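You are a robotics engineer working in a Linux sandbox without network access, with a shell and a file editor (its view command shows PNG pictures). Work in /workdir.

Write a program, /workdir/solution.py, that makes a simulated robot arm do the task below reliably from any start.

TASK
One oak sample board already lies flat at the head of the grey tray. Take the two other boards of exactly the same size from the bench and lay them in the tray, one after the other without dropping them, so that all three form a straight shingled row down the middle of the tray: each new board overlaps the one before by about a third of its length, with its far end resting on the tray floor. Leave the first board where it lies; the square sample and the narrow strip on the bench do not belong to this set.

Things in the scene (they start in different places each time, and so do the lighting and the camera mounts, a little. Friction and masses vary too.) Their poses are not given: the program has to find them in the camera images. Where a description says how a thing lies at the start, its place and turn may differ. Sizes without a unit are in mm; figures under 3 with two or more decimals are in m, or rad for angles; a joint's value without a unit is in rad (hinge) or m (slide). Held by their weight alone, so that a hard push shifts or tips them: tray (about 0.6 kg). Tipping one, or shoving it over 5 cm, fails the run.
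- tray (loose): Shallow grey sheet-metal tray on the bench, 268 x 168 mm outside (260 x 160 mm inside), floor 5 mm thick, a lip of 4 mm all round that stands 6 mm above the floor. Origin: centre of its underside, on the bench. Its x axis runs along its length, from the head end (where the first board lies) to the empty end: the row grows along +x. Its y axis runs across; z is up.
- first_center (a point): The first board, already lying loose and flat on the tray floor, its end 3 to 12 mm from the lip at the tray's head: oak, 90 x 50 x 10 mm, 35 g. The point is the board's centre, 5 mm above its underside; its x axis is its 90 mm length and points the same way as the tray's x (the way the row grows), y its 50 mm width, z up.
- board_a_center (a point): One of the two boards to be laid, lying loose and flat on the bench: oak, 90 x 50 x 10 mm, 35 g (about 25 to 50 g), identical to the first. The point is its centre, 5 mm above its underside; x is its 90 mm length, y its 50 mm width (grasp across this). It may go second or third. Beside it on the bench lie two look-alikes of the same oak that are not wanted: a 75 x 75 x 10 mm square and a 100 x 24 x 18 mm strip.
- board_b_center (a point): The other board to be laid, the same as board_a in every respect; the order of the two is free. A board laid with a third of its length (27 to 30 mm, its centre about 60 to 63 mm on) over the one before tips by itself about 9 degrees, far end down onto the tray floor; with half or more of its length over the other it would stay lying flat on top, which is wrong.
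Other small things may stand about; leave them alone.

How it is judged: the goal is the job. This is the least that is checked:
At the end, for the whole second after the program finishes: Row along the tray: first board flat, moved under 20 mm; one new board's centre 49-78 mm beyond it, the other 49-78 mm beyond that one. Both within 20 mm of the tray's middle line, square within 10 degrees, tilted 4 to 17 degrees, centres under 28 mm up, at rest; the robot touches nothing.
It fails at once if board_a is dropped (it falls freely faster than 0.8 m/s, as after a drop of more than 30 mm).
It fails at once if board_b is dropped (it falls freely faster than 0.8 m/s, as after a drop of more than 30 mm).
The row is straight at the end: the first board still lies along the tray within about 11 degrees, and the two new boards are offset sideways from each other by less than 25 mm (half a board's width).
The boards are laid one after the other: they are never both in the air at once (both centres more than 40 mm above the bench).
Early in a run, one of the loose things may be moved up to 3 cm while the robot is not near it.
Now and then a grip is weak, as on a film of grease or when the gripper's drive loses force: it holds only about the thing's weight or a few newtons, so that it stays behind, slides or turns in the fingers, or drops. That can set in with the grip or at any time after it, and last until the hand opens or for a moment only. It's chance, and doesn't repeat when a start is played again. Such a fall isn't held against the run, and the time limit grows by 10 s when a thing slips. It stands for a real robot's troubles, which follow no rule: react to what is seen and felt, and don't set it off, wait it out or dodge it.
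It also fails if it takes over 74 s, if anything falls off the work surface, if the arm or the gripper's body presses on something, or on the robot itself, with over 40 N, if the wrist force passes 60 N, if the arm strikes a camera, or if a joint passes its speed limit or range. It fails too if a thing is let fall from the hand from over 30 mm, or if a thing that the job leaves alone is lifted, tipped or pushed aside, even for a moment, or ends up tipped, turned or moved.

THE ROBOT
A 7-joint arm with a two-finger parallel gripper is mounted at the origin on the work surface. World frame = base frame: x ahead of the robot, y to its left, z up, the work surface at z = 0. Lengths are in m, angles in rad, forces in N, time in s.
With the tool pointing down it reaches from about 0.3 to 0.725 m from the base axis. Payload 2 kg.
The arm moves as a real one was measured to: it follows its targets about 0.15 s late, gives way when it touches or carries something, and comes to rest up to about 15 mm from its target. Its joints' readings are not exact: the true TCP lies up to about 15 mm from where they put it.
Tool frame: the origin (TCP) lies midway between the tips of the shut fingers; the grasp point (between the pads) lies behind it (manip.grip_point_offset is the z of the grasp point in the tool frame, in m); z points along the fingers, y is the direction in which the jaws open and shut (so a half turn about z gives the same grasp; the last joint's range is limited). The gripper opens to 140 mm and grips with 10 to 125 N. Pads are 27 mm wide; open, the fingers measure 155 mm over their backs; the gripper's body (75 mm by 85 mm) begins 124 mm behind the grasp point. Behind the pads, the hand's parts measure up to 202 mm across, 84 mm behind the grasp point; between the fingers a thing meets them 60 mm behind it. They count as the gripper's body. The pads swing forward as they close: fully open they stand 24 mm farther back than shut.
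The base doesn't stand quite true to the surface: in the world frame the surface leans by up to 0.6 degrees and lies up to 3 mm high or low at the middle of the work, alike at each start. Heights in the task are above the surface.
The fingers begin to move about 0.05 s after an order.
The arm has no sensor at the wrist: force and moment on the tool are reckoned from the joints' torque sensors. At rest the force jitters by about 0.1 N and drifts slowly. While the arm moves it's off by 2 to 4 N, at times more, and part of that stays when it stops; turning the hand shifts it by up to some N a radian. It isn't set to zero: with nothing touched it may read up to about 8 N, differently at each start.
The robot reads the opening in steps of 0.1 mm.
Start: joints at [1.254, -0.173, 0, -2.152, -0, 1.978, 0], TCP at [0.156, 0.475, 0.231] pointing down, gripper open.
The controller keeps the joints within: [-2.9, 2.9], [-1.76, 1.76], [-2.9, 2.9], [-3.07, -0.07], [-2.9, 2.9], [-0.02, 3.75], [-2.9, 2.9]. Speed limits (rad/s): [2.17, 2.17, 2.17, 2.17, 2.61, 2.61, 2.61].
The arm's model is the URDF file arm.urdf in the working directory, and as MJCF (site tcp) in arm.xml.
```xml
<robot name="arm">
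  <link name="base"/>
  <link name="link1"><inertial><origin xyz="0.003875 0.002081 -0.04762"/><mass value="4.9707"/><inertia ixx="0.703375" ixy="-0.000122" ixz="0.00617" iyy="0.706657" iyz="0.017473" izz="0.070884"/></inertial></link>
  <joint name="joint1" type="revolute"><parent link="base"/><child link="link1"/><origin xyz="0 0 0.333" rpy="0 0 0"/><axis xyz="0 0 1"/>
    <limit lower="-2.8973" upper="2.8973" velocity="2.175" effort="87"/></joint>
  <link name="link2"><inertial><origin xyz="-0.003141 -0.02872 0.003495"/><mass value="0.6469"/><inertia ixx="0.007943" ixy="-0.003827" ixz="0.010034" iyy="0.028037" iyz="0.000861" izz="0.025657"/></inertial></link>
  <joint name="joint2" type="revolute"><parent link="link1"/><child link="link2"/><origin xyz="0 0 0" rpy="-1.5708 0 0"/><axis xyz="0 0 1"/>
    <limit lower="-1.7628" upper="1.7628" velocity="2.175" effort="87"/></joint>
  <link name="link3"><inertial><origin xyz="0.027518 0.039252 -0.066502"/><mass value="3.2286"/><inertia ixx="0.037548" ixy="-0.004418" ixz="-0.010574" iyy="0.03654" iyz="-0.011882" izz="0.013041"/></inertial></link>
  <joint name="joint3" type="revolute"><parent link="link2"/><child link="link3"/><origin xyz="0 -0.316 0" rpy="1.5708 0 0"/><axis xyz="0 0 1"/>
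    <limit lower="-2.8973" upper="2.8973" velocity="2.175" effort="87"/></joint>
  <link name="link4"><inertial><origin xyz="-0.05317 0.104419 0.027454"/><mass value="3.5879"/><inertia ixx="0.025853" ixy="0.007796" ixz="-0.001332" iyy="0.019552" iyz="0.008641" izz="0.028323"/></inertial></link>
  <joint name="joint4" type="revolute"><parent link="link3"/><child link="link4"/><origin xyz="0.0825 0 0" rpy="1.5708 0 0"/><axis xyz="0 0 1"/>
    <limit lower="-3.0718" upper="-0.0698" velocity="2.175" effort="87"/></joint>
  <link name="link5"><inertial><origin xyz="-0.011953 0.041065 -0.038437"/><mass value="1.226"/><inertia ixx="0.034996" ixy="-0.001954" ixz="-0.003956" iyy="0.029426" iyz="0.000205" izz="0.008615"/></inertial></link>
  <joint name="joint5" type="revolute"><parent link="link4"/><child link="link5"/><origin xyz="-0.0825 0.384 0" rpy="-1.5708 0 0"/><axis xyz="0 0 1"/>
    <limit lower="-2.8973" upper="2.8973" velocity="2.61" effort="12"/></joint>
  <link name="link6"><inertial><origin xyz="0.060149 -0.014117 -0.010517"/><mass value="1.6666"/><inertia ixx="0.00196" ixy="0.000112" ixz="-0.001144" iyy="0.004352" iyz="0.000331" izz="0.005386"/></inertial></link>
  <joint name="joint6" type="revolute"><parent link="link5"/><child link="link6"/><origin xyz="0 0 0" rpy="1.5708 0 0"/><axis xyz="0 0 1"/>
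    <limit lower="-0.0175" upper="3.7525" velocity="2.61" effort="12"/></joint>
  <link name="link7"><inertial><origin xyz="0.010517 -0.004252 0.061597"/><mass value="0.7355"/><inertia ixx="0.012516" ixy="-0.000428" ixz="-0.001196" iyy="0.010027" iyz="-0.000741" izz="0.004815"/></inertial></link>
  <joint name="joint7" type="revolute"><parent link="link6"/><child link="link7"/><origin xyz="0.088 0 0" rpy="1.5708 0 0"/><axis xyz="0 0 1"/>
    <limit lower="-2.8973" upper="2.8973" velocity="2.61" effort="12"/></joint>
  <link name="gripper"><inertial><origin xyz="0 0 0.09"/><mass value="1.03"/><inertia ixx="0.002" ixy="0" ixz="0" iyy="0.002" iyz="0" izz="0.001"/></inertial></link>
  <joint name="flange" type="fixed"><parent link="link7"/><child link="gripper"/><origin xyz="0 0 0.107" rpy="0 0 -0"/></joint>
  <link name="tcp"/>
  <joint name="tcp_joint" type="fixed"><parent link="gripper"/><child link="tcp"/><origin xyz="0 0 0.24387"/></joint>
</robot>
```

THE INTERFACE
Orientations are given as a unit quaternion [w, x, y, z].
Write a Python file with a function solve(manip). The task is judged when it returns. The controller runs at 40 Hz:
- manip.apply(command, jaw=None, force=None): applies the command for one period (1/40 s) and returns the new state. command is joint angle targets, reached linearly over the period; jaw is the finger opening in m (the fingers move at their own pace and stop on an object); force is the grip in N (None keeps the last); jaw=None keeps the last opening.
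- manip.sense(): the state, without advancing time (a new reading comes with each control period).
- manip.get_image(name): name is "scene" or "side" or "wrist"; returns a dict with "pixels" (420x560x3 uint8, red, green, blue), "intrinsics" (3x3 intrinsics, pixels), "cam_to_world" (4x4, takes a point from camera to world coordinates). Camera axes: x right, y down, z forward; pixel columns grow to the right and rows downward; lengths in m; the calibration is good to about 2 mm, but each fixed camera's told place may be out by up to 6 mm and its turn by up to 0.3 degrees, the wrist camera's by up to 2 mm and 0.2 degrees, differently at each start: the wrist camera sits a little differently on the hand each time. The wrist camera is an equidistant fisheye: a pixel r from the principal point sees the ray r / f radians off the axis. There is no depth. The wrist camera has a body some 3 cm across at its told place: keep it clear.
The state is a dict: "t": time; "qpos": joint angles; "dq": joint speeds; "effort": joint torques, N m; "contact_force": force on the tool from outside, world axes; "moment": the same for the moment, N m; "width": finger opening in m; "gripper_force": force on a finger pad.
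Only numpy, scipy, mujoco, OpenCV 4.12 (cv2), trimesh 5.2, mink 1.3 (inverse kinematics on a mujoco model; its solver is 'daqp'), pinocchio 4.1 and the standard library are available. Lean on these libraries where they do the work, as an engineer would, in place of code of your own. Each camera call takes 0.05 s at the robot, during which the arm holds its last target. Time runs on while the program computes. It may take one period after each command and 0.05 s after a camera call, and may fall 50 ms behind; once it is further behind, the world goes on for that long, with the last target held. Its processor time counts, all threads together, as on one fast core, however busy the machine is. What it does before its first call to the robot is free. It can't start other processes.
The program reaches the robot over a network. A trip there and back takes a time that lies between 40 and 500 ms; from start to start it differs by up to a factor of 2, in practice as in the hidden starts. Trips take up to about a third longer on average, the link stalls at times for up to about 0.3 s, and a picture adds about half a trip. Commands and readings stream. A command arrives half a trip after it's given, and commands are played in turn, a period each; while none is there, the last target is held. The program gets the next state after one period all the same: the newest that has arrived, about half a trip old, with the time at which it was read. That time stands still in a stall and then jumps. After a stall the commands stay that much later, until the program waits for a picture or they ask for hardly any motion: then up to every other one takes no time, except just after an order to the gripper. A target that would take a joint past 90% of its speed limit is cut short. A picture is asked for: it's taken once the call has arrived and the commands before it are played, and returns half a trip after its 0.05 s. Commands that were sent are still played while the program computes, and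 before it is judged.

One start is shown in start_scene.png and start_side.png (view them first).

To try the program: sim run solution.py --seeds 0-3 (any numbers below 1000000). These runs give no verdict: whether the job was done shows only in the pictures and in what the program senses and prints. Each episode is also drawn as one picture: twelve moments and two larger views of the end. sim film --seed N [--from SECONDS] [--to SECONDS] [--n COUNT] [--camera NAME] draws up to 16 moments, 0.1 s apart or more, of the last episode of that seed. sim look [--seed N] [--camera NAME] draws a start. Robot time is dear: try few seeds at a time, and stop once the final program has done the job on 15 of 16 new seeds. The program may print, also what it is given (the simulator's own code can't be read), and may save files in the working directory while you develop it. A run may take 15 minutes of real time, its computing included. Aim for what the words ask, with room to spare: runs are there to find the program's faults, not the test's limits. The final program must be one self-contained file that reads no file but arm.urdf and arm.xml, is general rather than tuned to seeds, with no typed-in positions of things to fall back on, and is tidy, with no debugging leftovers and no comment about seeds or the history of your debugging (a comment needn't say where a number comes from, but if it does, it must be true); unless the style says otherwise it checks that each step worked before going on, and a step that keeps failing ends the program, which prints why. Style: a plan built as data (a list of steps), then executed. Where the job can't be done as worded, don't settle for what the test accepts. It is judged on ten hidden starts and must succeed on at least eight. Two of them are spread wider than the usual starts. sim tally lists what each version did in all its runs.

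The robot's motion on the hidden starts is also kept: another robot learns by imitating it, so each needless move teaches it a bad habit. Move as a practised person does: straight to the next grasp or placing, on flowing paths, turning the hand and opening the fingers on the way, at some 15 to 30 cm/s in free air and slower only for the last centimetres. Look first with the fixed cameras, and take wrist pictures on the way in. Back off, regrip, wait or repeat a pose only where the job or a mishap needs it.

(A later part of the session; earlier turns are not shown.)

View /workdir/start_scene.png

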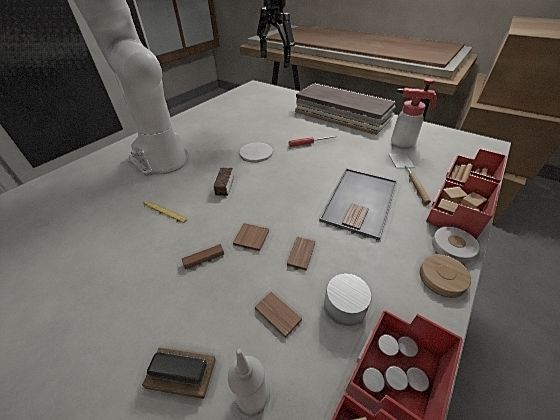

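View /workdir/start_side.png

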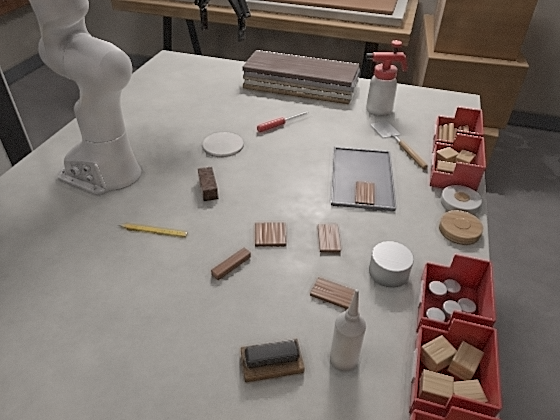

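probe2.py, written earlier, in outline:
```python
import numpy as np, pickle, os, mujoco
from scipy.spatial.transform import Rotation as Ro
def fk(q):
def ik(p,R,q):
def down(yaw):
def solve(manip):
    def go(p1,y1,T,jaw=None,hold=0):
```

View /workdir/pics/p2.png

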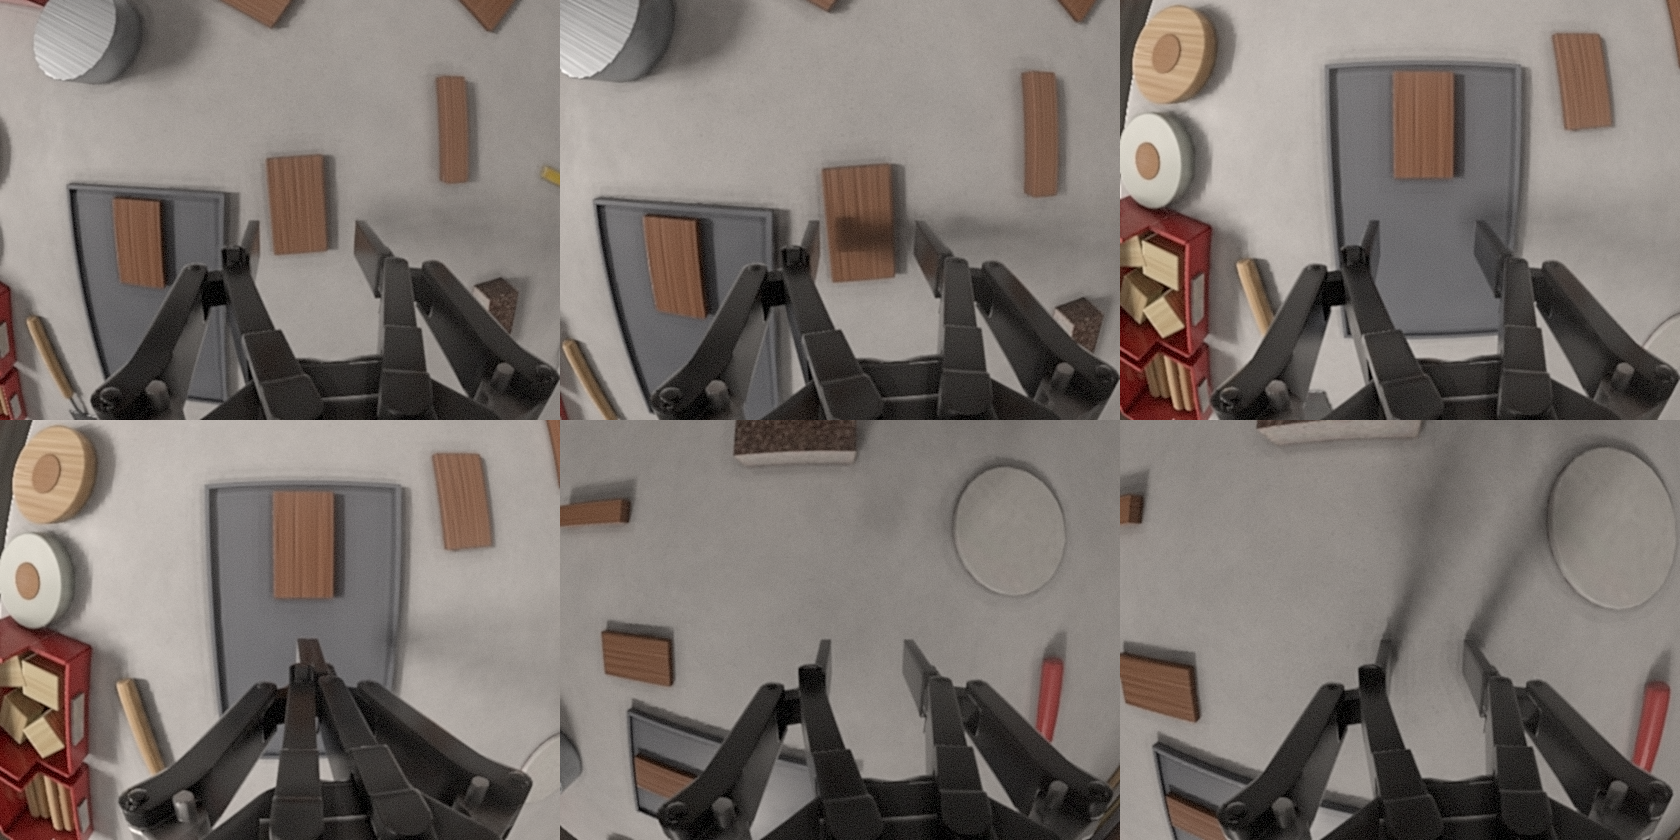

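```bash
cd /workdir; cat > ident.py <<'E'
from probe2 import *
from scipy.optimize import least_squares
np.set_printoptions(precision=3,suppress=True,linewidth=200)
log,ims=pickle.load(open('data/p2.pkl','rb'))
log=log[:755]
C=np.array([c for c,s in log]);Q=np.array([s['qpos'] for c,s in log]);V=np.array([s['dq'] for c,s in log]);t=np.array([s['t'] for c,s in log])
cuts=[0]+[k for k,_,_ in ims if k<755]+[755]
tc=np.zeros(len(t))
for a,b in zip(cuts,cuts[1:]):
    i=np.arange(a,b); off=np.percentile(t[i]-i/40,80); tc[i]=off+i/40
    print(a,b,np.round((t[i]-tc[i])[::6],3))
def jac(q,off):
    p,R=fk(q);J=np.zeros((6,7));mujoco.mj_jac(m,d,J[:3],J[3:],p-R[:,2]*off,m.nbody-1);return J
Js=np.array([jac(q,0.24387) for q in Q])
from scipy.signal import savgol_filter
tu,iu=np.unique(t,return_index=True);tg=np.arange(0,t[-1],.025)
Vg=np.stack([np.interp(tg,tu,V[iu,j]) for j in range(7)],1);Ag=savgol_filter(Vg,9,2,deriv=1,delta=.025,axis=0)
A=np.stack([np.interp(t,tg,Ag[:,j]) for j in range(7)],1)
I=[]
for q,v,a in zip(Q,V,A):
    d.qpos[:]=q;d.qvel[:]=v;d.qacc[:]=a;mujoco.mj_inverse(m,d);x=d.qfrc_inverse.copy();d.qvel[:]=0;d.qacc[:]=0;mujoco.mj_inverse(m,d);I.append(x-d.qfrc_inverse)
I=np.array(I)
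import cv2
for kx,kr in((750,15),(400,15)):
 for dl in (.1,.125,.15,.175,.2):
  E=np.stack([np.interp(t,tc+dl,C[:,j]) for j in range(7)],1)-Q
  K=np.diag([40,30,50,25,35,25,10])+np.einsum('nij,i,nik->njk',Js,[kx]*3+[kr]*3,Js)
  D=np.diag([4,6,5,5,3,2,1])+np.einsum('nij,i,nik->njk',Js,[37]*3+[2]*3,Js)
  tau=np.einsum('njk,nk->nj',K,E)-np.einsum('njk,nk->nj',D,V)-I
  out=[]
  for j in (0,1,2,3,5,6):
    k=(abs(V[:,j])>.015)&(np.arange(len(t))>120)
    X=np.c_[np.sign(V[k,j]),V[k,j],np.ones(k.sum())];w=np.linalg.lstsq(X,tau[k,j],rcond=None)[0]
    out.append('%s %.2f'%(w.round(2),np.std(X@w-tau[k,j])))
  print(kx,dl,*out)
 print(tau[[140,215,250,285,315,345,385,500,615,680,740]])
E
python ident.py
```

```text
0 120 [ 0.017 -0.008 -0.008 -0.008 -0.008 -0.    -0.    -0.008 -0.008 -0.008 -0.017  0.    -0.008  0.    -0.    -0.008 -0.008 -0.008  0.    -0.017]
120 152 [-0.008 -0.017  0.    -0.017 -0.008 -0.008]
152 224 [ 0.     0.    -0.008 -0.008  0.     0.     0.     0.     0.    -0.008 -0.017 -0.008]
224 488 [ 0.     0.    -0.008 -0.008 -0.008 -0.008 -0.008 -0.017 -0.008  0.     0.     0.     0.    -0.008  0.    -0.008  0.    -0.008  0.    -0.017 -0.008  0.     0.    -0.008  0.     0.     0.     0.
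 -0.008 -0.008 -0.008 -0.008  0.    -0.008 -0.008  0.    -0.008 -0.008 -0.008  0.    -0.008  0.     0.    -0.008]
488 540 [ 0.    -0.008 -0.008 -0.008 -0.008  0.    -0.008 -0.008 -0.008]
540 620 [-0.008  0.    -0.     0.    -0.008 -0.008  0.    -0.025  0.     0.     0.    -0.008 -0.008  0.   ]
620 755 [ 0.     0.     0.     0.     0.     0.    -0.008 -0.008 -0.008 -0.017 -0.008  0.     0.    -0.017  0.     0.     0.     0.    -0.008 -0.008 -0.008 -0.008  0.   ]
750 0.1 [ 0.79 16.62  0.21] 1.32 [ 2.31  1.52 -1.81] 1.41 [ 0.84 65.92  0.84] 2.14 [2.25 3.96 0.9 ] 1.19 [ 0.71 -0.86  0.14] 0.35 [0.26 1.71 0.26] 0.52
750 0.125 [ 0.84 10.88  0.19] 0.82 [ 1.96  1.21 -1.73] 1.00 [ 0.68 40.05  0.68] 1.36 [1.85 2.79 0.93] 0.81 [ 0.73 -0.53  0.13] 0.26 [0.26 1.16 0.26] 0.38
750 0.15 [0.9  4.8  0.18] 0.43 [ 1.61  0.86 -1.65] 0.61 [ 0.5 16.8  0.5] 0.57 [1.44 1.55 0.97] 0.57 [ 0.74 -0.18  0.12] 0.19 [0.27 0.58 0.27] 0.31
750 0.175 [ 0.98 -1.56  0.2 ] 0.37 [ 1.26  0.48 -1.58] 0.36 [ 0.28 -3.38  0.28] 0.27 [1.03 0.25 1.01] 0.58 [0.76 0.19 0.11] 0.15 [ 0.29 -0.02  0.29] 0.32
750 0.2 [ 1.07 -8.14  0.24] 0.65 [ 0.91  0.06 -1.52] 0.51 [  0.02 -20.33   0.02] 1.06 [ 0.61 -1.11  1.04] 0.79 [0.77 0.58 0.1 ] 0.18 [ 0.32 -0.63  0.32] 0.37
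[[-0.705 -0.83   0.675  2.187 -0.168  0.75  -0.431]
 [-0.633 -2.258  0.738  1.457 -0.144  1.173 -0.43 ]
 [-0.615 -1.8    0.74   2.045 -0.136  1.137 -0.417]
 [-0.428 -1.855  0.444  2.011 -0.119  1.155 -0.296]
 [-0.435 -2.537  0.443  2.028 -0.111  0.928 -0.286]
 [-0.435 -2.547  0.444  0.889 -0.104  0.739 -0.296]
 [-0.46  -1.426  0.44   0.328 -0.109  0.825 -0.294]
 [ 0.188 -1.003 -0.745  2.063  0.154 -0.719  0.558]
 [ 0.162 -1.584 -0.796  0.007  0.251  0.861  0.56 ]
 [ 0.139 -1.126 -0.82   0.913  0.286  0.874  0.567]
 [ 0.121 -0.147 -0.838 -0.064  0.299  0.845  0.575]]
400 0.1 [ 0.39  3.43 -0.03] 0.54 [ 1.01  1.35 -1.13] 0.54 [0.26 3.47 0.26] 0.36 [0.79 1.31 0.61] 0.71 [0.87 1.94 0.04] 0.25 [0.26 1.71 0.26] 0.52
400 0.125 [ 0.48 -0.1   0.01] 0.43 [ 0.81  0.93 -1.08] 0.49 [ 0.18 -9.97  0.18] 0.65 [0.56 0.45 0.63] 0.54 [0.88 1.93 0.03] 0.27 [0.26 1.16 0.26] 0.38
400 0.15 [ 0.57 -3.81  0.06] 0.51 [ 0.61  0.48 -1.04] 0.58 [  0.08 -22.05   0.08] 1.04 [ 0.33 -0.46  0.65] 0.54 [0.88 1.91 0.02] 0.30 [0.27 0.58 0.27] 0.31
400 0.175 [ 0.67 -7.68  0.13] 0.70 [ 0.41 -0.01 -0.99] 0.77 [ -0.03 -32.54  -0.03] 1.45 [ 0.1  -1.41  0.67] 0.66 [0.89 1.88 0.02] 0.34 [ 0.29 -0.02  0.29] 0.32
400 0.2 [  0.78 -11.67   0.21] 0.92 [ 0.21 -0.52 -0.96] 0.98 [ -0.17 -41.33  -0.17] 1.87 [-0.13 -2.41  0.69] 0.84 [0.9  1.83 0.01] 0.38 [ 0.32 -0.63  0.32] 0.37
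[[-0.56  -0.435  0.82   1.406 -0.163  0.522 -0.431]
 [-0.509 -1.506  0.865  0.867 -0.143  1.04  -0.43 ]
 [-0.501 -1.13   0.857  1.264 -0.135  0.936 -0.417]
 [-0.357 -1.181  0.517  1.243 -0.119  0.958 -0.296]
 [-0.363 -1.599  0.518  1.209 -0.111  0.735 -0.286]
 [-0.336 -1.667  0.545  0.433 -0.104  0.659 -0.296]
 [-0.36  -1.032  0.54   0.183 -0.108  0.808 -0.294]
 [ 0.144 -0.205 -0.788  1.239  0.151 -0.942  0.558]
 [ 0.133 -1.281 -0.825 -0.015  0.25   0.886  0.56 ]
 [ 0.116 -0.809 -0.843  0.572  0.287  0.789  0.567]
 [ 0.1   -0.312 -0.859  0.06   0.3    0.875  0.575]]
```

```bash
cd /workdir; cat > solution.py <<'E'
"""Lay two oak boards after the first one in the tray, as a straight shingled row.

The fixed cameras find the tray and the boards. A wrist picture before each grasp and each
laying measures them relative to the hand, and one after each laying checks the row.
The job is a list of steps (see make_plan); a step that fails names the steps that mend it.
Poses are 4x4 matrices; units are m, rad, N and s.
"""
from collections import Counter, namedtuple
from itertools import product

import cv2
import mink
import mujoco
import numpy as np
from scipy.optimize import least_squares
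from scipy.spatial.transform import Rotation

cv2.setNumThreads(1)

# The things
BOARD = np.array([0.090, 0.050, 0.010])
TRAY_RIM = np.array([0.264, 0.164])         # along the middle of the lip
FIRST_TO_TRAY = 0.078                       # first board's centre to the tray's, along the row
PITCH = 0.062                               # centre to centre along the row
SLOPE = np.arctan(BOARD[2] / PITCH)

# The hand
JAW_OPEN = 0.064
GRIP_FORCE = 30.0
PAD_WIDTH, PAD_THICKNESS = 0.027, 0.0075
TIP_DEPTH = 0.005                           # TCP below the centre of a gripped board
FLIP = np.diag([1.0, -1.0, -1.0, 1.0])      # between a z-up frame and the z-down tool

# The motion
DT = 1 / 40
CRUISE, CREEP = 0.27, 0.05                  # in free air, and over the last centimetres
ACCELERATION, TURN_RATE = 0.9, 1.4
HOVER = 0.060                               # height above a grasp or laying for the wrist picture
PRESS = 0.002                               # a board is laid this much below its measured seat
TOUCH_FORCE = 12.0

# The arm's servo as fitted to recorded moves: joint and flange springs, dampers, dry friction
JOINT_SPRING = np.diag([40.0, 30, 50, 25, 35, 25, 10])
JOINT_DAMPER = np.diag([4.0, 6, 5, 5, 3, 2, 1])
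FLANGE_SPRING = np.diag([750.0] * 3 + [15.0] * 3)
FLANGE_DAMPER = np.diag([37.0] * 3 + [2.0] * 3)
FRICTION = np.array([0.9, 1.2, 0.8, 1.0, 0.7, 0.75, 0.4])
UNCARRIED_WEIGHT = 2.5

MAX_TRIES = 4


class StepFailed(Exception):
    """A step did not work. `remedy` lists the actions to take up before going on."""

    def __init__(self, why, *remedy):
        super().__init__(why)
        self.remedy = remedy


# ---------------------------------------------------------------- geometry

def pose(x=0.0, y=0.0, z=0.0, yaw=0.0, pitch=0.0):
    T = np.eye(4)
    T[:3, :3] = Rotation.from_euler("ZY", [yaw, pitch]).as_matrix()
    T[:3, 3] = x, y, z
    return T


def raised(T, height):
    return pose(z=height) @ T


def apply(T, points):
    return points @ T[:3, :3].T + T[:3, 3]


def yaw_of(T):
    return np.arctan2(T[1, 0], T[0, 0])


def tilt_of(T):
    return np.arccos(min(1.0, abs(T[2, 2])))


def wrap(angle, period=2 * np.pi):
    return (angle + period / 2) % period - period / 2


def gap(A, B):
    """Horizontal distance between two poses."""
    return np.linalg.norm(A[:2, 3] - B[:2, 3])


def corners(low, high):
    return np.array(list(product(*zip(low, high))))


def board_corners(T, margin=0.0):
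    half = BOARD / 2 + [margin, margin, 0]
    return apply(T, corners(-half, half))


def hand_corners(tool, width):
    """Convex lumps that cover the fingers, their links and the palm."""
    half = width / 2
    lumps = [corners((-0.04, -0.08, -0.16), (0.04, 0.08, -0.135))]
    for side in (np.array([1, 1, 1]), np.array([1, -1, 1])):
        lumps.append(side * corners((-0.015, half - 0.001, -0.07), (0.015, half + 0.009, 0.001)))
        lumps.append(side * np.vstack([corners((-0.02, half - 0.003, -0.07), (0.02, half + 0.04, -0.05)),
                                       corners((-0.02, 0.004, -0.15), (0.02, 0.085, -0.125))]))
    return [apply(tool, lump) for lump in lumps]


# ---------------------------------------------------------------- vision

class View:
    """One picture, with maps of how oak-coloured each pixel is."""

    def __init__(self, manip, camera):
        shot = manip.get_image(camera)
        self.fisheye = camera == "wrist"
        self.K, self.camera = shot["intrinsics"], shot["cam_to_world"]
        self.from_world = np.linalg.inv(self.camera)
        rgb = shot["pixels"].astype(np.float32)
        sample = rgb[::6, ::6].reshape(-1, 3) + 1
        white = np.median(sample / sample.mean(axis=1, keepdims=True), axis=0)
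        red, green, blue = cv2.split(cv2.GaussianBlur(rgb, (0, 0), 0.7) / white)
        self.shade = np.log(green + 20)
        self.warmth = red - blue
        oak_hue = (red - green > 0.3 * self.warmth - 3) & (red - green < 0.85 * self.warmth + 3)
        self.oak = np.clip((self.warmth / (red + blue + 20) - 0.03) / 0.06, 0, 1) * oak_hue

    def project(self, points):
        p = apply(self.from_world, points)
        if self.fisheye:
            radius = np.hypot(p[..., 0], p[..., 1]) + 1e-12
            scale = np.arctan2(radius, p[..., 2]) / radius
        else:
            scale = 1 / p[..., 2]
        return p[..., :2] * scale[..., None] * np.diag(self.K)[:2] + self.K[:2, 2]

    def clear_of(self, lumps):
        """Map that is 0 where one of the convex lumps is seen and 1 elsewhere."""
        clear = np.ones_like(self.oak)
        for lump in lumps:
            cv2.fillConvexPoly(clear, cv2.convexHull(np.round(self.project(lump)).astype(np.int32)), 0)
        return clear

    def plan(self, image, frame, half_size, cell):
        """The image laid out on the xy plane of `frame`: rows along y, columns along x."""
        nx, ny = (np.array(half_size) / cell).astype(int)
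        x, y = np.meshgrid(np.arange(-nx, nx + 1) * cell, np.arange(-ny, ny + 1) * cell)
        return read(image, self.project(apply(frame, np.dstack([x, y, 0 * x]))))


def read(image, pixels):
    return cv2.remap(image, pixels.astype(np.float32), None, cv2.INTER_LINEAR)


def turned(plan, angle):
    """The plan as seen in a frame turned by `angle` about its centre, and the map back to it."""
    rows, cols = plan.shape
    back = cv2.getRotationMatrix2D(((cols - 1) / 2, (rows - 1) / 2), -np.degrees(angle), 1)
    return cv2.warpAffine(plan, back, (cols, rows), flags=cv2.INTER_LINEAR | cv2.WARP_INVERSE_MAP), back


def match_boards(view, around, radius, hidden=(), turn=np.pi / 2, count=1):
    """Best (score, pose) matches of a board's outline near the pose `around`.

    The score is 1 for oak inside and none just outside; `hidden` lumps count neither way.
    """
    cell, length, width = 0.003, 29, 17
    top = around @ pose(z=BOARD[2] / 2)
    plan = view.plan((2 * view.oak - 1) * view.clear_of(hidden), top, [radius + 0.06] * 2, cell)
    middle = plan.shape[0] // 2
    found = []
    for angle in np.arange(-turn, turn + 1e-6, np.radians(7.5)):
        image, back = turned(plan, angle)

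        def total(cols, rows):
            return cv2.boxFilter(image, -1, (cols, rows), normalize=False)

        inside = total(length, width)
        ends = (total(length + 6, width) - inside) / (6 * width)
        sides = (total(length, width + 6) - inside) / (6 * length)
        score = 0.5 * inside / (length * width) - 0.25 * (ends + sides)
        score *= cv2.circle(np.zeros_like(score), (middle, middle), int(radius / cell), 1, -1)
        for _ in range(count):
            _, best, _, at = cv2.minMaxLoc(score)
            cv2.circle(score, at, width, 0, -1)
            found.append((best, *(back @ [*at, 1] - middle) * cell, angle))
    kept = []
    for score, x, y, angle in sorted(found, reverse=True):
        if len(kept) < count and all(np.hypot(x - k[1], y - k[2]) > 0.045 for k in kept):
            kept.append((score, x, y, angle))
    return [(score, around @ pose(x, y, yaw=angle)) for score, x, y, angle in kept]


def outline(T, eye):
    """Points on a board's outline as seen from `eye`, and their outward directions (board frame)."""
    eye = apply(np.linalg.inv(T), eye)
    points, outward = [], []
    for axis, sign in product((0, 1), (-1, 1)):
        reach = BOARD[1 - axis] / 2 - 0.004
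        edge = np.zeros((24, 3))
        edge[:, 1 - axis] = np.linspace(-reach, reach, len(edge))
        edge[:, axis] = sign * BOARD[axis] / 2
        edge[:, 2] = -BOARD[2] / 2 if sign * eye[axis] > BOARD[axis] / 2 else BOARD[2] / 2
        points.append(edge)
        outward.append(np.tile(sign * np.eye(3)[axis], (len(edge), 1)))
    return np.vstack(points), np.vstack(outward)


def fit_board(view, guess, hidden=(), tilt=0.003):
    """Fit a board's outline to the oak's edges; `tilt` is how far the guess may be out of plane.

    Returns the pose and the share of the whole outline that lies on an edge.
    """
    clear = view.clear_of(hidden)
    spread = np.array([0.02, 0.02, 0.015, tilt, tilt, 0.3])

    def moved(step):
        T = np.eye(4)
        T[:3, :3] = Rotation.from_rotvec(step[3:] * spread[3:]).as_matrix()
        T[:3, 3] = step[:3] * spread[:3]
        return guess @ T

    step = np.zeros(6)
    for reach in (10, 4, 3):
        T = moved(step)
        points, outward = outline(T, view.camera[:3, 3])
        pixels = view.project(apply(T, points))
        along = view.project(apply(T, points + 1e-3 * np.cross([0, 0, 1], outward))) - pixels
        normals = along[:, ::-1] * [-1, 1] / np.linalg.norm(along, axis=1, keepdims=True)
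        offsets = np.arange(-reach, reach + 0.1, 0.5)
        rays = pixels[:, None] + offsets[:, None] * normals[:, None]
        fall = -np.gradient(read(view.warmth, rays), axis=1)
        fall *= (read(view.oak, rays + 3 * normals[:, None]) < 0.6) & (read(view.oak, rays - 3 * normals[:, None]) > 0.4)
        peak = offsets[fall.argmax(axis=1)]
        weight = np.maximum(fall - 0.3 * fall.max(axis=1, keepdims=True), 0) * (abs(offsets - peak[:, None]) <= 2)
        edges = pixels + normals * (weight @ offsets / (weight.sum(axis=1) + 1e-9))[:, None]
        seen = (fall.max(axis=1) > 1.0) & (read(clear, edges[:, None] + normals[:, None] * [[-2], [2]]).min(axis=1) > 0.99)

        def misfit(step):
            across = ((view.project(apply(moved(step), points)) - edges) * normals).sum(axis=1)
            return across[seen]

        step = least_squares(lambda s: np.r_[misfit(s), 0.7 * s], step, loss="soft_l1",
                             f_scale=0.1 * reach, max_nfev=6).x
    return moved(step), np.sum(abs(misfit(step)) < 1.0) / len(points)


def match_tray(view, first, hidden=()):
    """Best (score, pose) of the tray's rim, given that the board `first` lies at its head."""
    cell = 0.002
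    around = first @ pose(FIRST_TO_TRAY)
    shade, clear = (view.plan(image, around, (0.17, 0.14), cell) for image in (view.shade, view.clear_of(hidden)))
    clear = cv2.erode(clear, np.ones((5, 5)))
    rims = [np.minimum(abs(cv2.Sobel(shade, -1, *order)), 1.0) * clear for order in ((1, 0), (0, 1))]
    half = np.round(TRAY_RIM / 2 / cell).astype(int)
    best = (0.0, 0.0, 0.0, 0.0)
    for angle in np.radians(np.arange(-14, 14.1, 1)):
        score, shift = 0.0, []
        for axis, slack in enumerate((8, 16)):
            image = turned(rims[axis], angle)[0]
            image = image.T if axis else image
            across, along = np.array(image.shape) // 2
            profile = image[across - half[1 - axis]:across + half[1 - axis]].mean(axis=0)
            profile = np.convolve(profile, np.array([1, 2, 3, 2, 1]) / 9, "same")
            at = along + np.arange(-slack, slack + 1)
            pair = np.sqrt(profile[at - half[axis]] * profile[at + half[axis]])
            score += pair.max() * TRAY_RIM[1 - axis] / TRAY_RIM.sum()
            shift.append((pair.argmax() - slack) * cell)
        best = max(best, (score, angle, *shift))
    score, angle, x, y = best
    return score, around @ pose(yaw=angle) @ pose(x, y)


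def roomiest_shift(view, board, hidden):
    """Where along the board the open fingers come down on the least oak and the fewest edges."""
    cell = 0.002
    oak, shade, clear = (view.plan(image, board, (0.05, 0.05), cell)
                         for image in (view.oak, view.shade, view.clear_of(hidden)))
    edges = np.hypot(cv2.Sobel(shade, -1, 1, 0), cv2.Sobel(shade, -1, 0, 1)) > 0.8
    clutter = np.maximum(oak, 0.3 * edges) * cv2.erode(clear, np.ones((3, 3)))
    at = (np.arange(len(oak)) - len(oak) // 2) * cell
    lanes = clutter[(abs(at) > JAW_OPEN / 2 - 0.001) & (abs(at) < JAW_OPEN / 2 + PAD_THICKNESS + 0.003)].mean(axis=0)
    return min(np.linspace(-0.02, 0.02, 9),
               key=lambda shift: lanes[abs(at - shift) < PAD_WIDTH / 2 + 0.004].mean() + 2.5 * abs(shift))


# ---------------------------------------------------------------- motion

def trajectory(start, goal, lift=0.0, gentle=False, jaw=None):
    """Tool poses, one a period, from rest at `start` to rest at `goal`.

    With `lift` the path first rises and then curves over to the goal. A gentle path does its
    sideways move and turn early and comes in slowly along the goal's tool axis.
    """
    a, b = start[:3, 3], goal[:3, 3]
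    if gentle:
        above = b - goal[:3, 2] * np.linalg.norm(b - a) * 0.8
        knots = [a, above, (2 * above + b) / 3, b]
    elif lift:
        above = np.r_[a[:2], a[2] + lift]
        knots = [a, above, above, b]
    else:
        knots = [a, (2 * a + b) / 3, (a + 2 * b) / 3, b]
    u = np.linspace(0, 1, 200)[:, None]
    curve = sum(w * u ** i * (1 - u) ** (3 - i) * k for i, (w, k) in enumerate(zip((1, 3, 3, 1), knots)))
    arc = np.r_[0, np.cumsum(np.linalg.norm(np.diff(curve, axis=0), axis=1) + 1e-6)]
    raise NotImplementedError
E
cat > offl.py <<'E'
import numpy as np, pickle, glob, time, cv2
import solution as S
class M:
    def __init__(s,d): s.d=d
    def get_image(s,n): return s.d[n]
np.set_printoptions(precision=3,suppress=True,linewidth=200)
if __name__=='__main__':
  for f in sorted(glob.glob('data/start*'),key=lambda f:int(f.split('_')[1])):
    d=pickle.load(open(f,'rb'))
    for cam in('scene','side'):
        t=time.time();v=S.View(M(d),cam);t1=time.time()
        r=S.match_boards(v,S.pose(0.5,0,0.005),0.45,count=5);t2=time.time()
        tr=sorted([(*S.match_tray(v,T@S.pose(yaw=a)),T@S.pose(yaw=a)) for s,T in r[:3] for a in(0,np.pi)],key=lambda x:-x[0]);t3=time.time()
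        rel=np.linalg.inv(tr[0][1])@tr[0][2]
        print(f[11:13],cam,' '.join('%.2f(%.0f,%.0f,%.0f)'%(s,T[0,3]*1e3,T[1,3]*1e3,np.degrees(S.yaw_of(T))) for s,T in r),'| %.2f %.2f'%(tr[0][0],tr[1][0]),'yaw %.0f'%np.degrees(S.yaw_of(tr[0][1])),rel[:2,3],'%.0f %.0f %.0f ms'%((t1-t)*1e3,(t2-t1)*1e3,(t3-t2)*1e3))
E
python offl.py
```

```text
0_ scene 0.67(664,-200,-7) 0.66(464,-298,-15) 0.61(548,-35,-60) 0.59(671,58,-75) 0.56(242,52,-60) | 0.29 0.24 yaw -13 [-0.088 -0.029] 7 38 53 ms
0_ side 0.66(442,-310,75) 0.61(546,-40,-67) 0.59(672,55,-75) 0.58(660,-204,-15) 0.56(256,55,-67) | 0.63 0.22 yaw 109 [-0.082 -0.005] 6 35 56 ms
1_ scene 0.69(629,-103,53) 0.66(548,111,75) 0.66(435,-281,60) 0.66(447,-105,-7) 0.48(921,30,-15) | 0.76 0.26 yaw 70 [-0.076  0.001] 4 34 54 ms
1_ side 0.66(466,-98,83) 0.63(436,-285,60) 0.59(629,-108,45) 0.52(281,10,-52) 0.51(250,62,-67) | 0.20 0.20 yaw 46 [-0.088 -0.051] 4 32 55 ms
2_ scene 0.74(590,42,90) 0.74(590,-105,0) 0.71(552,-209,30) 0.65(638,-317,-22) 0.56(418,-261,75) | 0.71 0.28 yaw 93 [-0.076  0.002] 4 33 53 ms
2_ side 0.74(552,-216,30) 0.65(633,-305,68) 0.63(590,-114,0) 0.54(289,4,-52) 0.54(260,53,-67) | 0.28 0.24 yaw 5 [-0.09  -0.023] 3 31 54 ms
3_ scene 0.69(555,-361,68) 0.66(464,-236,-30) 0.64(683,-109,60) 0.55(238,56,-52) 0.53(275,4,-45) | 0.21 0.20 yaw 74 [-0.086  0.049] 4 32 56 ms
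3_ side 0.65(455,-265,-30) 0.65(687,-113,68) 0.64(610,76,75) 0.63(557,-364,68) 0.56(259,57,-52) | 0.79 0.28 yaw 74 [-0.082  0.001] 4 32 58 ms
4_ scene 0.66(398,-324,-15) 0.66(473,-89,-22) 0.60(506,-2,-22) 0.58(583,125,83) 0.56(239,51,-67) | 0.27 0.24 yaw 161 [-0.09   0.012] 4 37 58 ms
4_ side 0.66(478,-108,68) 0.64(388,-324,-15) 0.62(580,129,83) 0.56(249,61,-52) 0.56(499,-3,-22) | 0.68 0.23 yaw 82 [-0.088 -0.001] 3 33 52 ms
5_ scene 0.73(624,-186,8) 0.70(521,-333,68) 0.66(627,-90,-75) 0.65(551,83,68) 0.54(494,-100,45) | 0.23 0.22 yaw -6 [-0.086 -0.051] 4 32 54 ms
5_ side 0.77(626,-195,8) 0.71(520,-341,75) 0.65(551,76,68) 0.61(629,-99,-75) 0.51(487,-119,45) | 0.73 0.26 yaw 74 [-0.08  -0.004] 4 33 55 ms
6_ scene 0.69(460,45,83) 0.68(500,-345,0) 0.68(698,-33,90) 0.67(449,-229,-7) 0.55(244,53,-60) | 0.73 0.25 yaw 86 [-0.072  0.004] 4 33 54 ms
6_ side 0.68(512,-333,90) 0.65(698,-39,90) 0.65(446,-229,-7) 0.58(461,39,90) 0.55(256,62,-52) | 0.20 0.20 yaw 90 [-0.094  0.028] 4 34 54 ms
7_ scene 0.77(616,-184,53) 0.67(519,-129,-45) 0.66(466,-25,-45) 0.55(617,36,83) 0.54(439,-251,75) | 0.23 0.20 yaw 42 [-0.081  0.013] 3 34 56 ms
7_ side 0.66(613,-188,53) 0.52(247,61,-67) 0.51(440,-256,53) 0.49(279,8,-52) 0.49(617,-425,15) | 0.22 0.22 yaw -113 [-0.092  0.049] 4 33 58 ms
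8_ scene 0.70(627,-238,30) 0.68(513,-361,23) 0.66(429,-86,-60) 0.65(672,55,-75) 0.54(273,4,-37) | 0.21 0.18 yaw 36 [-0.078  0.05 ] 5 32 54 ms
8_ side 0.74(510,-369,23) 0.71(626,-242,30) 0.68(668,57,-75) 0.66(451,-77,-60) 0.47(249,58,-67) | 0.50 0.22 yaw 101 [-0.088 -0.001] 3 35 55 ms
9_ scene 0.75(527,-168,-52) 0.74(421,-131,75) 0.63(598,-260,-75) 0.56(550,138,-75) 0.50(935,24,0) | 0.21 0.18 yaw -67 [-0.061  0.035] 5 33 54 ms
9_ side 0.75(518,-176,-52) 0.73(410,-137,75) 0.63(590,-268,-75) 0.49(921,18,-15) 0.48(935,99,0) | 0.18 0.17 yaw -73 [-0.088  0.005] 4 33 54 ms
10 scene 0.74(632,-123,-7) 0.68(501,37,75) 0.65(451,-108,-67) 0.65(366,-269,45) 0.48(935,111,0) | 0.67 0.25 yaw 77 [-0.076 -0.005] 4 33 54 ms
10 side 0.77(626,-123,-7) 0.68(358,-269,45) 0.66(422,-117,-67) 0.50(496,44,75) 0.48(932,120,0) | 0.19 0.18 yaw 1 [-0.087  0.043] 4 33 56 ms
11 scene 0.69(589,-288,53) 0.69(669,-214,-60) 0.66(410,-78,-82) 0.62(553,72,68) 0.55(237,48,-52) | 0.23 0.21 yaw -114 [-0.084  0.028] 4 36 54 ms
11 side 0.74(556,81,68) 0.70(671,-213,-60) 0.70(589,-288,53) 0.66(413,-75,-82) 0.50(932,117,8) | 0.59 0.22 yaw 72 [-0.082  0.009] 4 32 59 ms
```

```bash
cd /workdir; cat > o2.py <<'E'
from offl import *
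fs=sorted(glob.glob('data/start*'),key=lambda f:int(f.split('_')[1]))
rows=[]
for i in (0,7,10):
    d=pickle.load(open(fs[i],'rb'));r=[]
    for cam in('scene','side'):
        v=S.View(M(d),cam)
        for im in (v.oak*255,v.warmth*3+30):
            r.append(v.plan(im,S.pose(.55,-.1,.01),(.25,.32),.0015)[::-1])
    rows.append(np.hstack(r))
cv2.imwrite('pics/o.png',np.clip(np.vstack(rows),0,255))
E
python o2.py
```

View /workdir/pics/o.png

```text
[ WARN:0@0.377] global loadsave.cpp:1063 imwrite_ Unsupported depth image for selected encoder is fallbacked to CV_8U.
```

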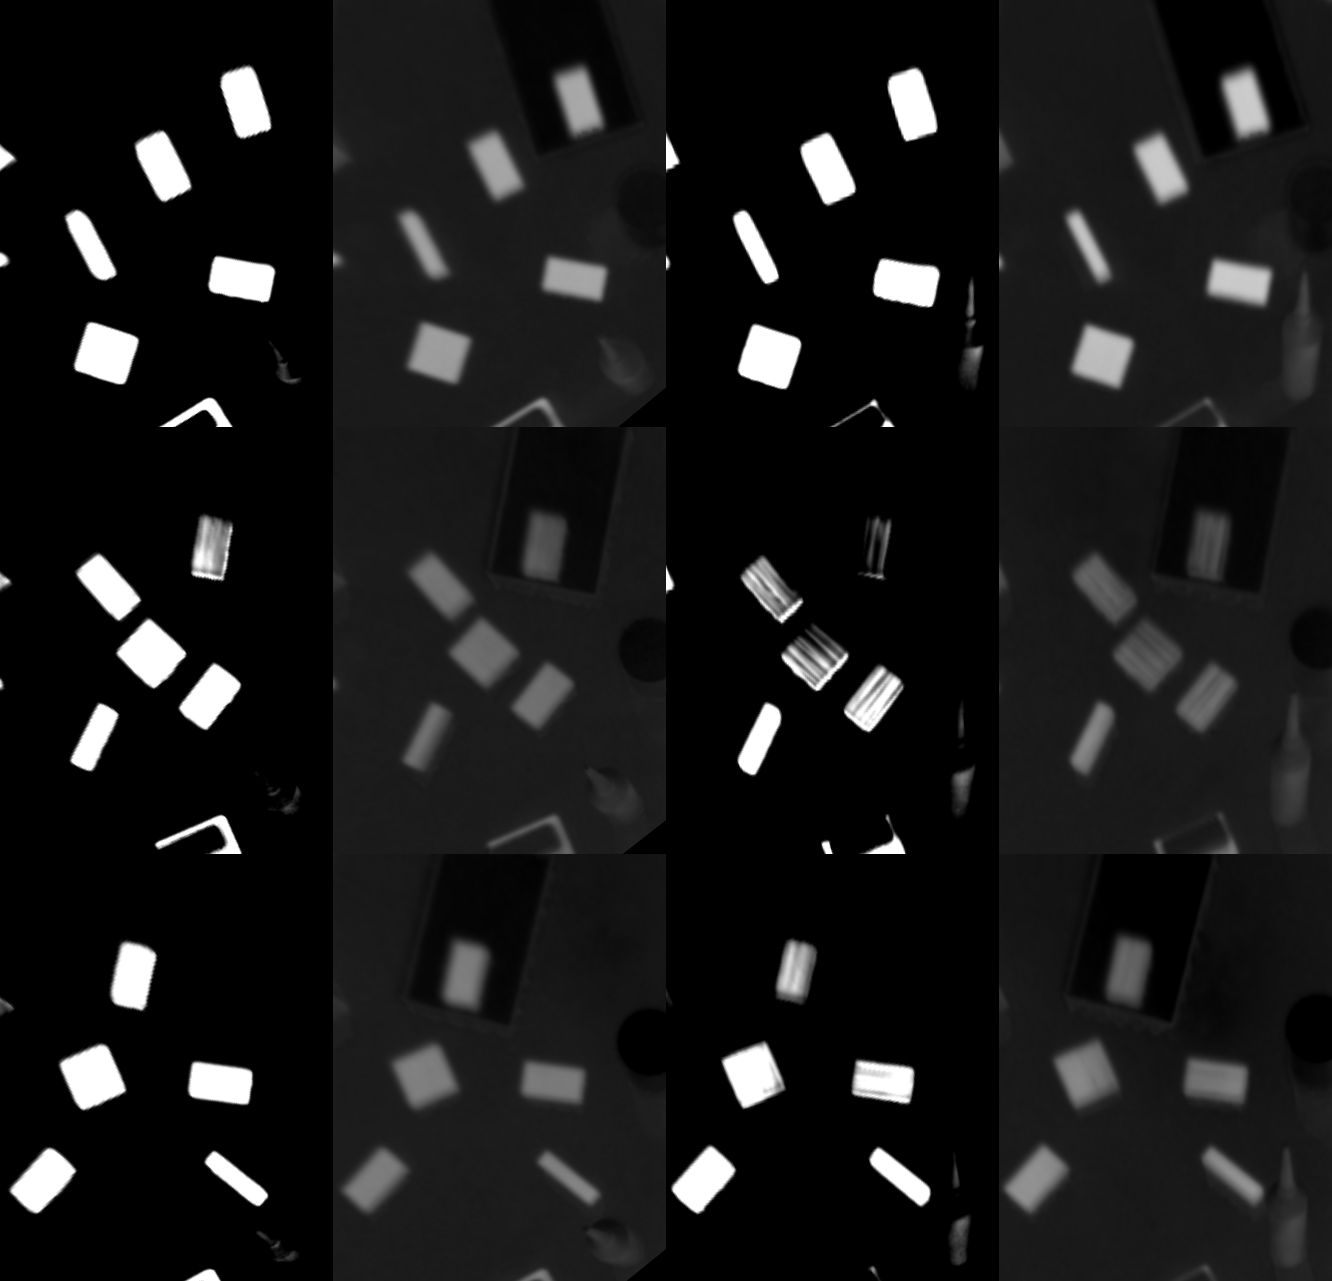

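```bash
cd /workdir; cat > ed.py <<'E'
s=open('solution.py').read()
def rep(a,b):
    global s
    assert s.count(a)==1,a
    s=s.replace(a,b)
def cut(a,b,new):
    global s
    i=s.index(a);j=s.index(b,i) if b else len(s)
    s=s[:i]+new+s[j:]
rep('with maps of how oak-coloured each pixel is.','as maps of brightness (`shade`) and of red over blue (`warmth`), which shows oak.')
cut('        oak_hue =','\n    def project','')
rep('np.ones_like(self.oak)','np.ones_like(self.warmth)')
cut('def match_boards','        score *= cv2.circle','''def match_boards(view, around, radius, hidden=(), turn=np.pi / 2, count=1):
    """Best (score, pose) matches of a board within `radius` and `turn` of the pose `around`.

    The score is the correlation of warmth with the board's shape, leaving out the `hidden` lumps.
    """
    cell, length, width, border = 0.0029, 31, 17, 4
    top = around @ pose(z=BOARD[2] / 2)
    warmth, clear = (view.plan(image, top, [radius + 0.07] * 2, cell) for image in (view.warmth, view.clear_of(hidden)))
    layers = np.dstack([clear, clear * warmth, clear * warmth ** 2])
    middle = len(layers) // 2
    found = []
    for angle in np.arange(-turn, turn + 1e-6, np.radians(7.5)):
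        image, back = turned(layers, angle)
        area_in, sum_in, _ = cv2.split(cv2.boxFilter(image, -1, (length, width), normalize=False))
        area, total, squares = cv2.split(cv2.boxFilter(image, -1, (length + 2 * border, width + 2 * border), normalize=False))
        share = area_in / (area + 1)
        scatter = np.maximum(squares - total ** 2 / (area + 1), 0) + length * width * WARMTH_NOISE ** 2
        score = (sum_in - share * total) / np.sqrt((area_in * (1 - share) + 10) * scatter)
''')
rep('rows, cols = plan.shape','rows, cols = plan.shape[:2]')
rep('''        fall *= (read(view.oak, rays + 3 * normals[:, None]) < 0.6) & (read(view.oak, rays - 3 * normals[:, None]) > 0.4)
''','')
rep('''        pixels = view.project(apply(T, points))
''','''        pixels = view.project(apply(T, points))
''')
rep("        seen = (fall.max(axis=1) > 1.0) & (read(clear, edges[:, None] + normals[:, None] * [[-2], [2]]).min(axis=1) > 0.99)\n",
"""        flanks = edges[:, None] + normals[:, None] * [[-3], [3]]
        inner, outer = read(view.warmth, flanks).T
        seen = (inner - outer > 2 * WARMTH_NOISE) & (outer < 0.6 * inner) & (read(clear, flanks).min(axis=1) > 0.99)
""")
rep('''    oak, shade, clear = (view.plan(image, board, (0.05, 0.05), cell)
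                         for image in (view.oak, view.shade, view.clear_of(hidden)))''','''    warmth, shade, clear = (view.plan(image, board, (0.05, 0.05), cell)
                            for image in (view.warmth, view.shade, view.clear_of(hidden)))''')
rep('np.maximum(oak, 0.3 * edges)','np.maximum(warmth > 4 * WARMTH_NOISE, 0.3 * edges)')
rep('np.arange(len(oak)) - len(oak) // 2','np.arange(len(clutter)) - len(clutter) // 2')
rep('MAX_TRIES = 4','WARMTH_NOISE = 4.0\nMAX_TRIES = 4')
open('solution.py','w').write(s)
E
python ed.py; python offl.py
cat > o3.py <<'E'
from offl import *
from probe2 import fk
log,ims=pickle.load(open('data/p2.pkl','rb'))
for k,im,s in ims[:5]:
    v=S.View(M({'wrist':im}),'wrist');p,R=fk(s['qpos']);T=np.eye(4);T[:3,:3]=R;T[:3,3]=p
    hid=S.hand_corners(T,s['width'])
    for g in (S.pose(.545,-.03,.005,2),S.pose(.67,.06,.01,1.8)):
        t=time.time();sc,B=S.match_boards(v,g,.05,hid,np.radians(22.5))[0];t1=time.time()
        for tilt in(.003,.2):
            F,sh=S.fit_board(v,B,hid,tilt);print(k,'%.2f %.2f'%(sc,sh),F[:3,3]*1e3,np.degrees([S.yaw_of(F),S.tilt_of(F)]),end=' ')
        print('%.0f %.0f'%((t1-t)*1e3,(time.time()-t1)*500))
    sc,Tr=S.match_tray(v,F,hid+[S.board_corners(F,.003)]);print('   tray',sc,Tr[:3,3],np.degrees(S.yaw_of(Tr)))
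    if k==224: cv2.imwrite('pics/o.png',cv2.resize((im['pixels'][...,::-1]*1.+(1-v.clear_of(hid))[...,None]*[60,0,0]).clip(0,255).astype('u1'),None,fx=2,fy=2))
E
python o3.py
```

View /workdir/pics/o.png

```text
0_ scene 0.88(664,-197,-7) 0.87(668,69,-75) 0.86(543,-29,-60) 0.82(344,389,38) 0.66(245,47,-60) | 0.69 0.25 yaw 108 [-0.072 -0.008] 5 70 46 ms
0_ side 0.88(661,-202,-7) 0.87(669,63,-75) 0.87(545,-32,-67) 0.80(350,386,38) 0.68(255,53,-60) | 0.63 0.24 yaw 108 [-0.072 -0.008] 3 62 46 ms
1_ scene 0.86(433,-279,60) 0.85(627,-101,53) 0.82(546,114,75) 0.62(449,-90,38) 0.60(234,54,-60) | 0.75 0.27 yaw 70 [-0.074  0.005] 3 60 45 ms
1_ side 0.86(436,-285,60) 0.85(629,-105,45) 0.82(550,110,75) 0.73(322,412,45) 0.69(249,63,-60) | 0.76 0.29 yaw 71 [-0.074  0.007] 2 62 46 ms
2_ scene 0.88(590,-104,0) 0.87(553,-207,30) 0.86(590,44,90) 0.71(420,-253,68) 0.68(245,47,-60) | 0.71 0.28 yaw 93 [-0.074  0.002] 3 66 46 ms
2_ side 0.86(593,41,90) 0.86(552,-211,30) 0.79(593,-113,0) 0.68(259,52,-60) 0.68(341,420,60) | 0.60 0.28 yaw 93 [-0.082 -0.002] 4 65 50 ms
3_ scene 0.88(552,-360,68) 0.87(682,-107,68) 0.86(606,83,75) 0.80(343,391,38) 0.67(242,52,-60) | 0.80 0.31 yaw 74 [-0.074  0.001] 4 67 48 ms
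3_ side 0.89(557,-363,68) 0.86(612,81,75) 0.85(687,-109,68) 0.77(350,383,45) 0.70(260,56,-60) | 0.79 0.29 yaw 75 [-0.076  0.002] 3 67 49 ms
4_ scene 0.86(503,-1,-22) 0.86(393,-322,-7) 0.85(585,132,83) 0.80(334,379,45) 0.66(241,48,-60) | 0.64 0.27 yaw 83 [-0.072  0.004] 3 68 48 ms
4_ side 0.88(390,-322,-15) 0.86(583,138,83) 0.85(500,0,-22) 0.75(331,385,53) 0.69(251,60,-60) | 0.68 0.26 yaw 82 [-0.078 -0.001] 3 66 51 ms
5_ scene 0.87(624,-186,8) 0.86(519,-334,68) 0.84(547,86,75) 0.69(489,-105,53) 0.65(939,-94,8) | 0.68 0.25 yaw 73 [-0.074 -0.003] 3 70 48 ms
5_ side 0.87(520,-339,75) 0.84(625,-194,0) 0.84(551,79,75) 0.69(492,-111,53) 0.68(250,56,-60) | 0.75 0.27 yaw 74 [-0.078 -0.003] 2 69 49 ms
6_ scene 0.87(697,-29,90) 0.86(443,-229,-7) 0.84(457,50,83) 0.69(244,52,-52) 0.61(498,-331,38) | 0.73 0.26 yaw 86 [-0.068  0.008] 3 70 50 ms
6_ side 0.89(697,-29,90) 0.87(446,-230,-7) 0.86(463,49,83) 0.72(257,61,-60) 0.65(486,-333,90) | 0.69 0.22 yaw 86 [-0.078  0.006] 3 64 48 ms
7_ scene 0.86(615,-183,53) 0.84(461,-18,-45) 0.82(616,40,83) 0.74(318,390,38) 0.68(442,-246,68) | 0.76 0.34 yaw 80 [-0.078  0.004] 3 63 48 ms
7_ side 0.83(613,-186,53) 0.80(457,-23,-45) 0.78(616,40,83) 0.76(321,381,38) 0.68(247,61,-60) | 0.59 0.27 yaw 79 [-0.086  0.005] 3 64 48 ms
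8_ scene 0.89(512,-362,23) 0.88(627,-238,30) 0.86(668,66,-75) 0.79(274,386,38) 0.68(234,54,-60) | 0.67 0.27 yaw 101 [-0.074  0.005] 3 62 47 ms
8_ side 0.87(510,-366,23) 0.86(626,-242,30) 0.84(666,63,-75) 0.78(274,386,38) 0.67(248,59,-60) | 0.50 0.22 yaw 101 [-0.082  0.001] 2 63 47 ms
9_ scene 0.87(526,-167,-52) 0.84(420,-129,75) 0.82(549,142,-75) 0.74(378,422,60) 0.64(633,-100,60) | 0.71 0.24 yaw 102 [-0.078 -0.002] 3 66 48 ms
9_ side 0.86(516,-174,-52) 0.84(410,-135,75) 0.81(543,137,-82) 0.68(372,426,68) 0.65(253,51,-60) | 0.53 0.17 yaw 102 [-0.082  0.001] 3 63 48 ms
10 scene 0.87(630,-122,-7) 0.85(363,-269,45) 0.84(499,39,75) 0.76(355,382,53) 0.63(245,54,-60) | 0.67 0.25 yaw 76 [-0.074 -0.005] 3 67 49 ms
10 side 0.86(356,-267,45) 0.85(625,-119,-7) 0.83(494,47,75) 0.72(349,390,53) 0.67(422,-114,-67) | 0.65 0.26 yaw 76 [-0.076 -0.005] 3 69 48 ms
11 scene 0.89(669,-211,-60) 0.88(587,-286,53) 0.86(552,73,68) 0.68(449,-314,75) 0.67(240,44,-60) | 0.81 0.31 yaw 72 [-0.076  0.011] 4 71 50 ms
11 side 0.87(589,-286,60) 0.87(671,-209,-60) 0.85(556,83,68) 0.67(251,60,-60) 0.62(413,-73,-82) | 0.59 0.22 yaw 72 [-0.08   0.009] 4 68 51 ms
120 0.92 0.68 [543.638 -29.59    6.509] [115.404   0.002] 120 0.92 0.68 [543.666 -29.564   6.405] [115.31    0.993] 3 9
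120 0.89 0.50 [680.564  66.452  -2.047] [107.003   0.004] 120 0.89 0.49 [679.081  64.964   2.092] [107.485   2.602] 2 8
   tray 0.07616418921871652 [0.655 0.122 0.003] 107.48473496602442
152 0.92 0.68 [543.615 -29.607   6.243] [115.353   0.002] 152 0.92 0.68 [543.667 -29.636   6.867] [115.339   0.225] 3 8
152 0.90 0.50 [680.21   66.019  -1.068] [107.067   0.012] 152 0.90 0.50 [677.448  63.196   6.261] [107.736   4.68 ] 2 9
   tray 0.07525117294144858 [0.653 0.12  0.007] 107.73553016630373
224 0.87 0.50 [543.701 -27.871   6.695] [115.496   0.001] 224 0.87 0.50 [543.714 -27.88    6.712] [115.478   1.082] 2 8
224 0.87 0.38 [681.872  70.294  -1.997] [107.187   0.001] 224 0.87 0.39 [679.284  67.681   4.629] [108.121   4.469] 2 8
   tray 0.11937791502817388 [0.65  0.138 0.009] 108.12124712328841
488 0.90 1.00 [542.814 -30.62   10.062] [114.964   2.097] 488 0.90 1.00 [543.02  -30.434  10.554] [115.504   3.927] 2 8
488 0.90 1.00 [674.53   59.015  17.047] [106.65    0.005] 488 0.90 1.00 [674.575  59.086  17.149] [106.657   1.485] 2 9
   tray 0.23375309364940783 [0.657 0.118 0.016] 105.65643706424703
540 0.90 1.00 [542.851 -30.591  10.112] [115.059   2.006] 540 0.90 1.00 [543.071 -30.434  10.572] [115.353   3.842] 2 8
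540 0.90 1.00 [674.488  59.02   17.108] [106.69    0.003] 540 0.90 1.00 [674.55   58.988  17.188] [106.676   1.447] 2 9
   tray 0.24625307130640062 [0.653 0.117 0.018] 107.67662430638482
```

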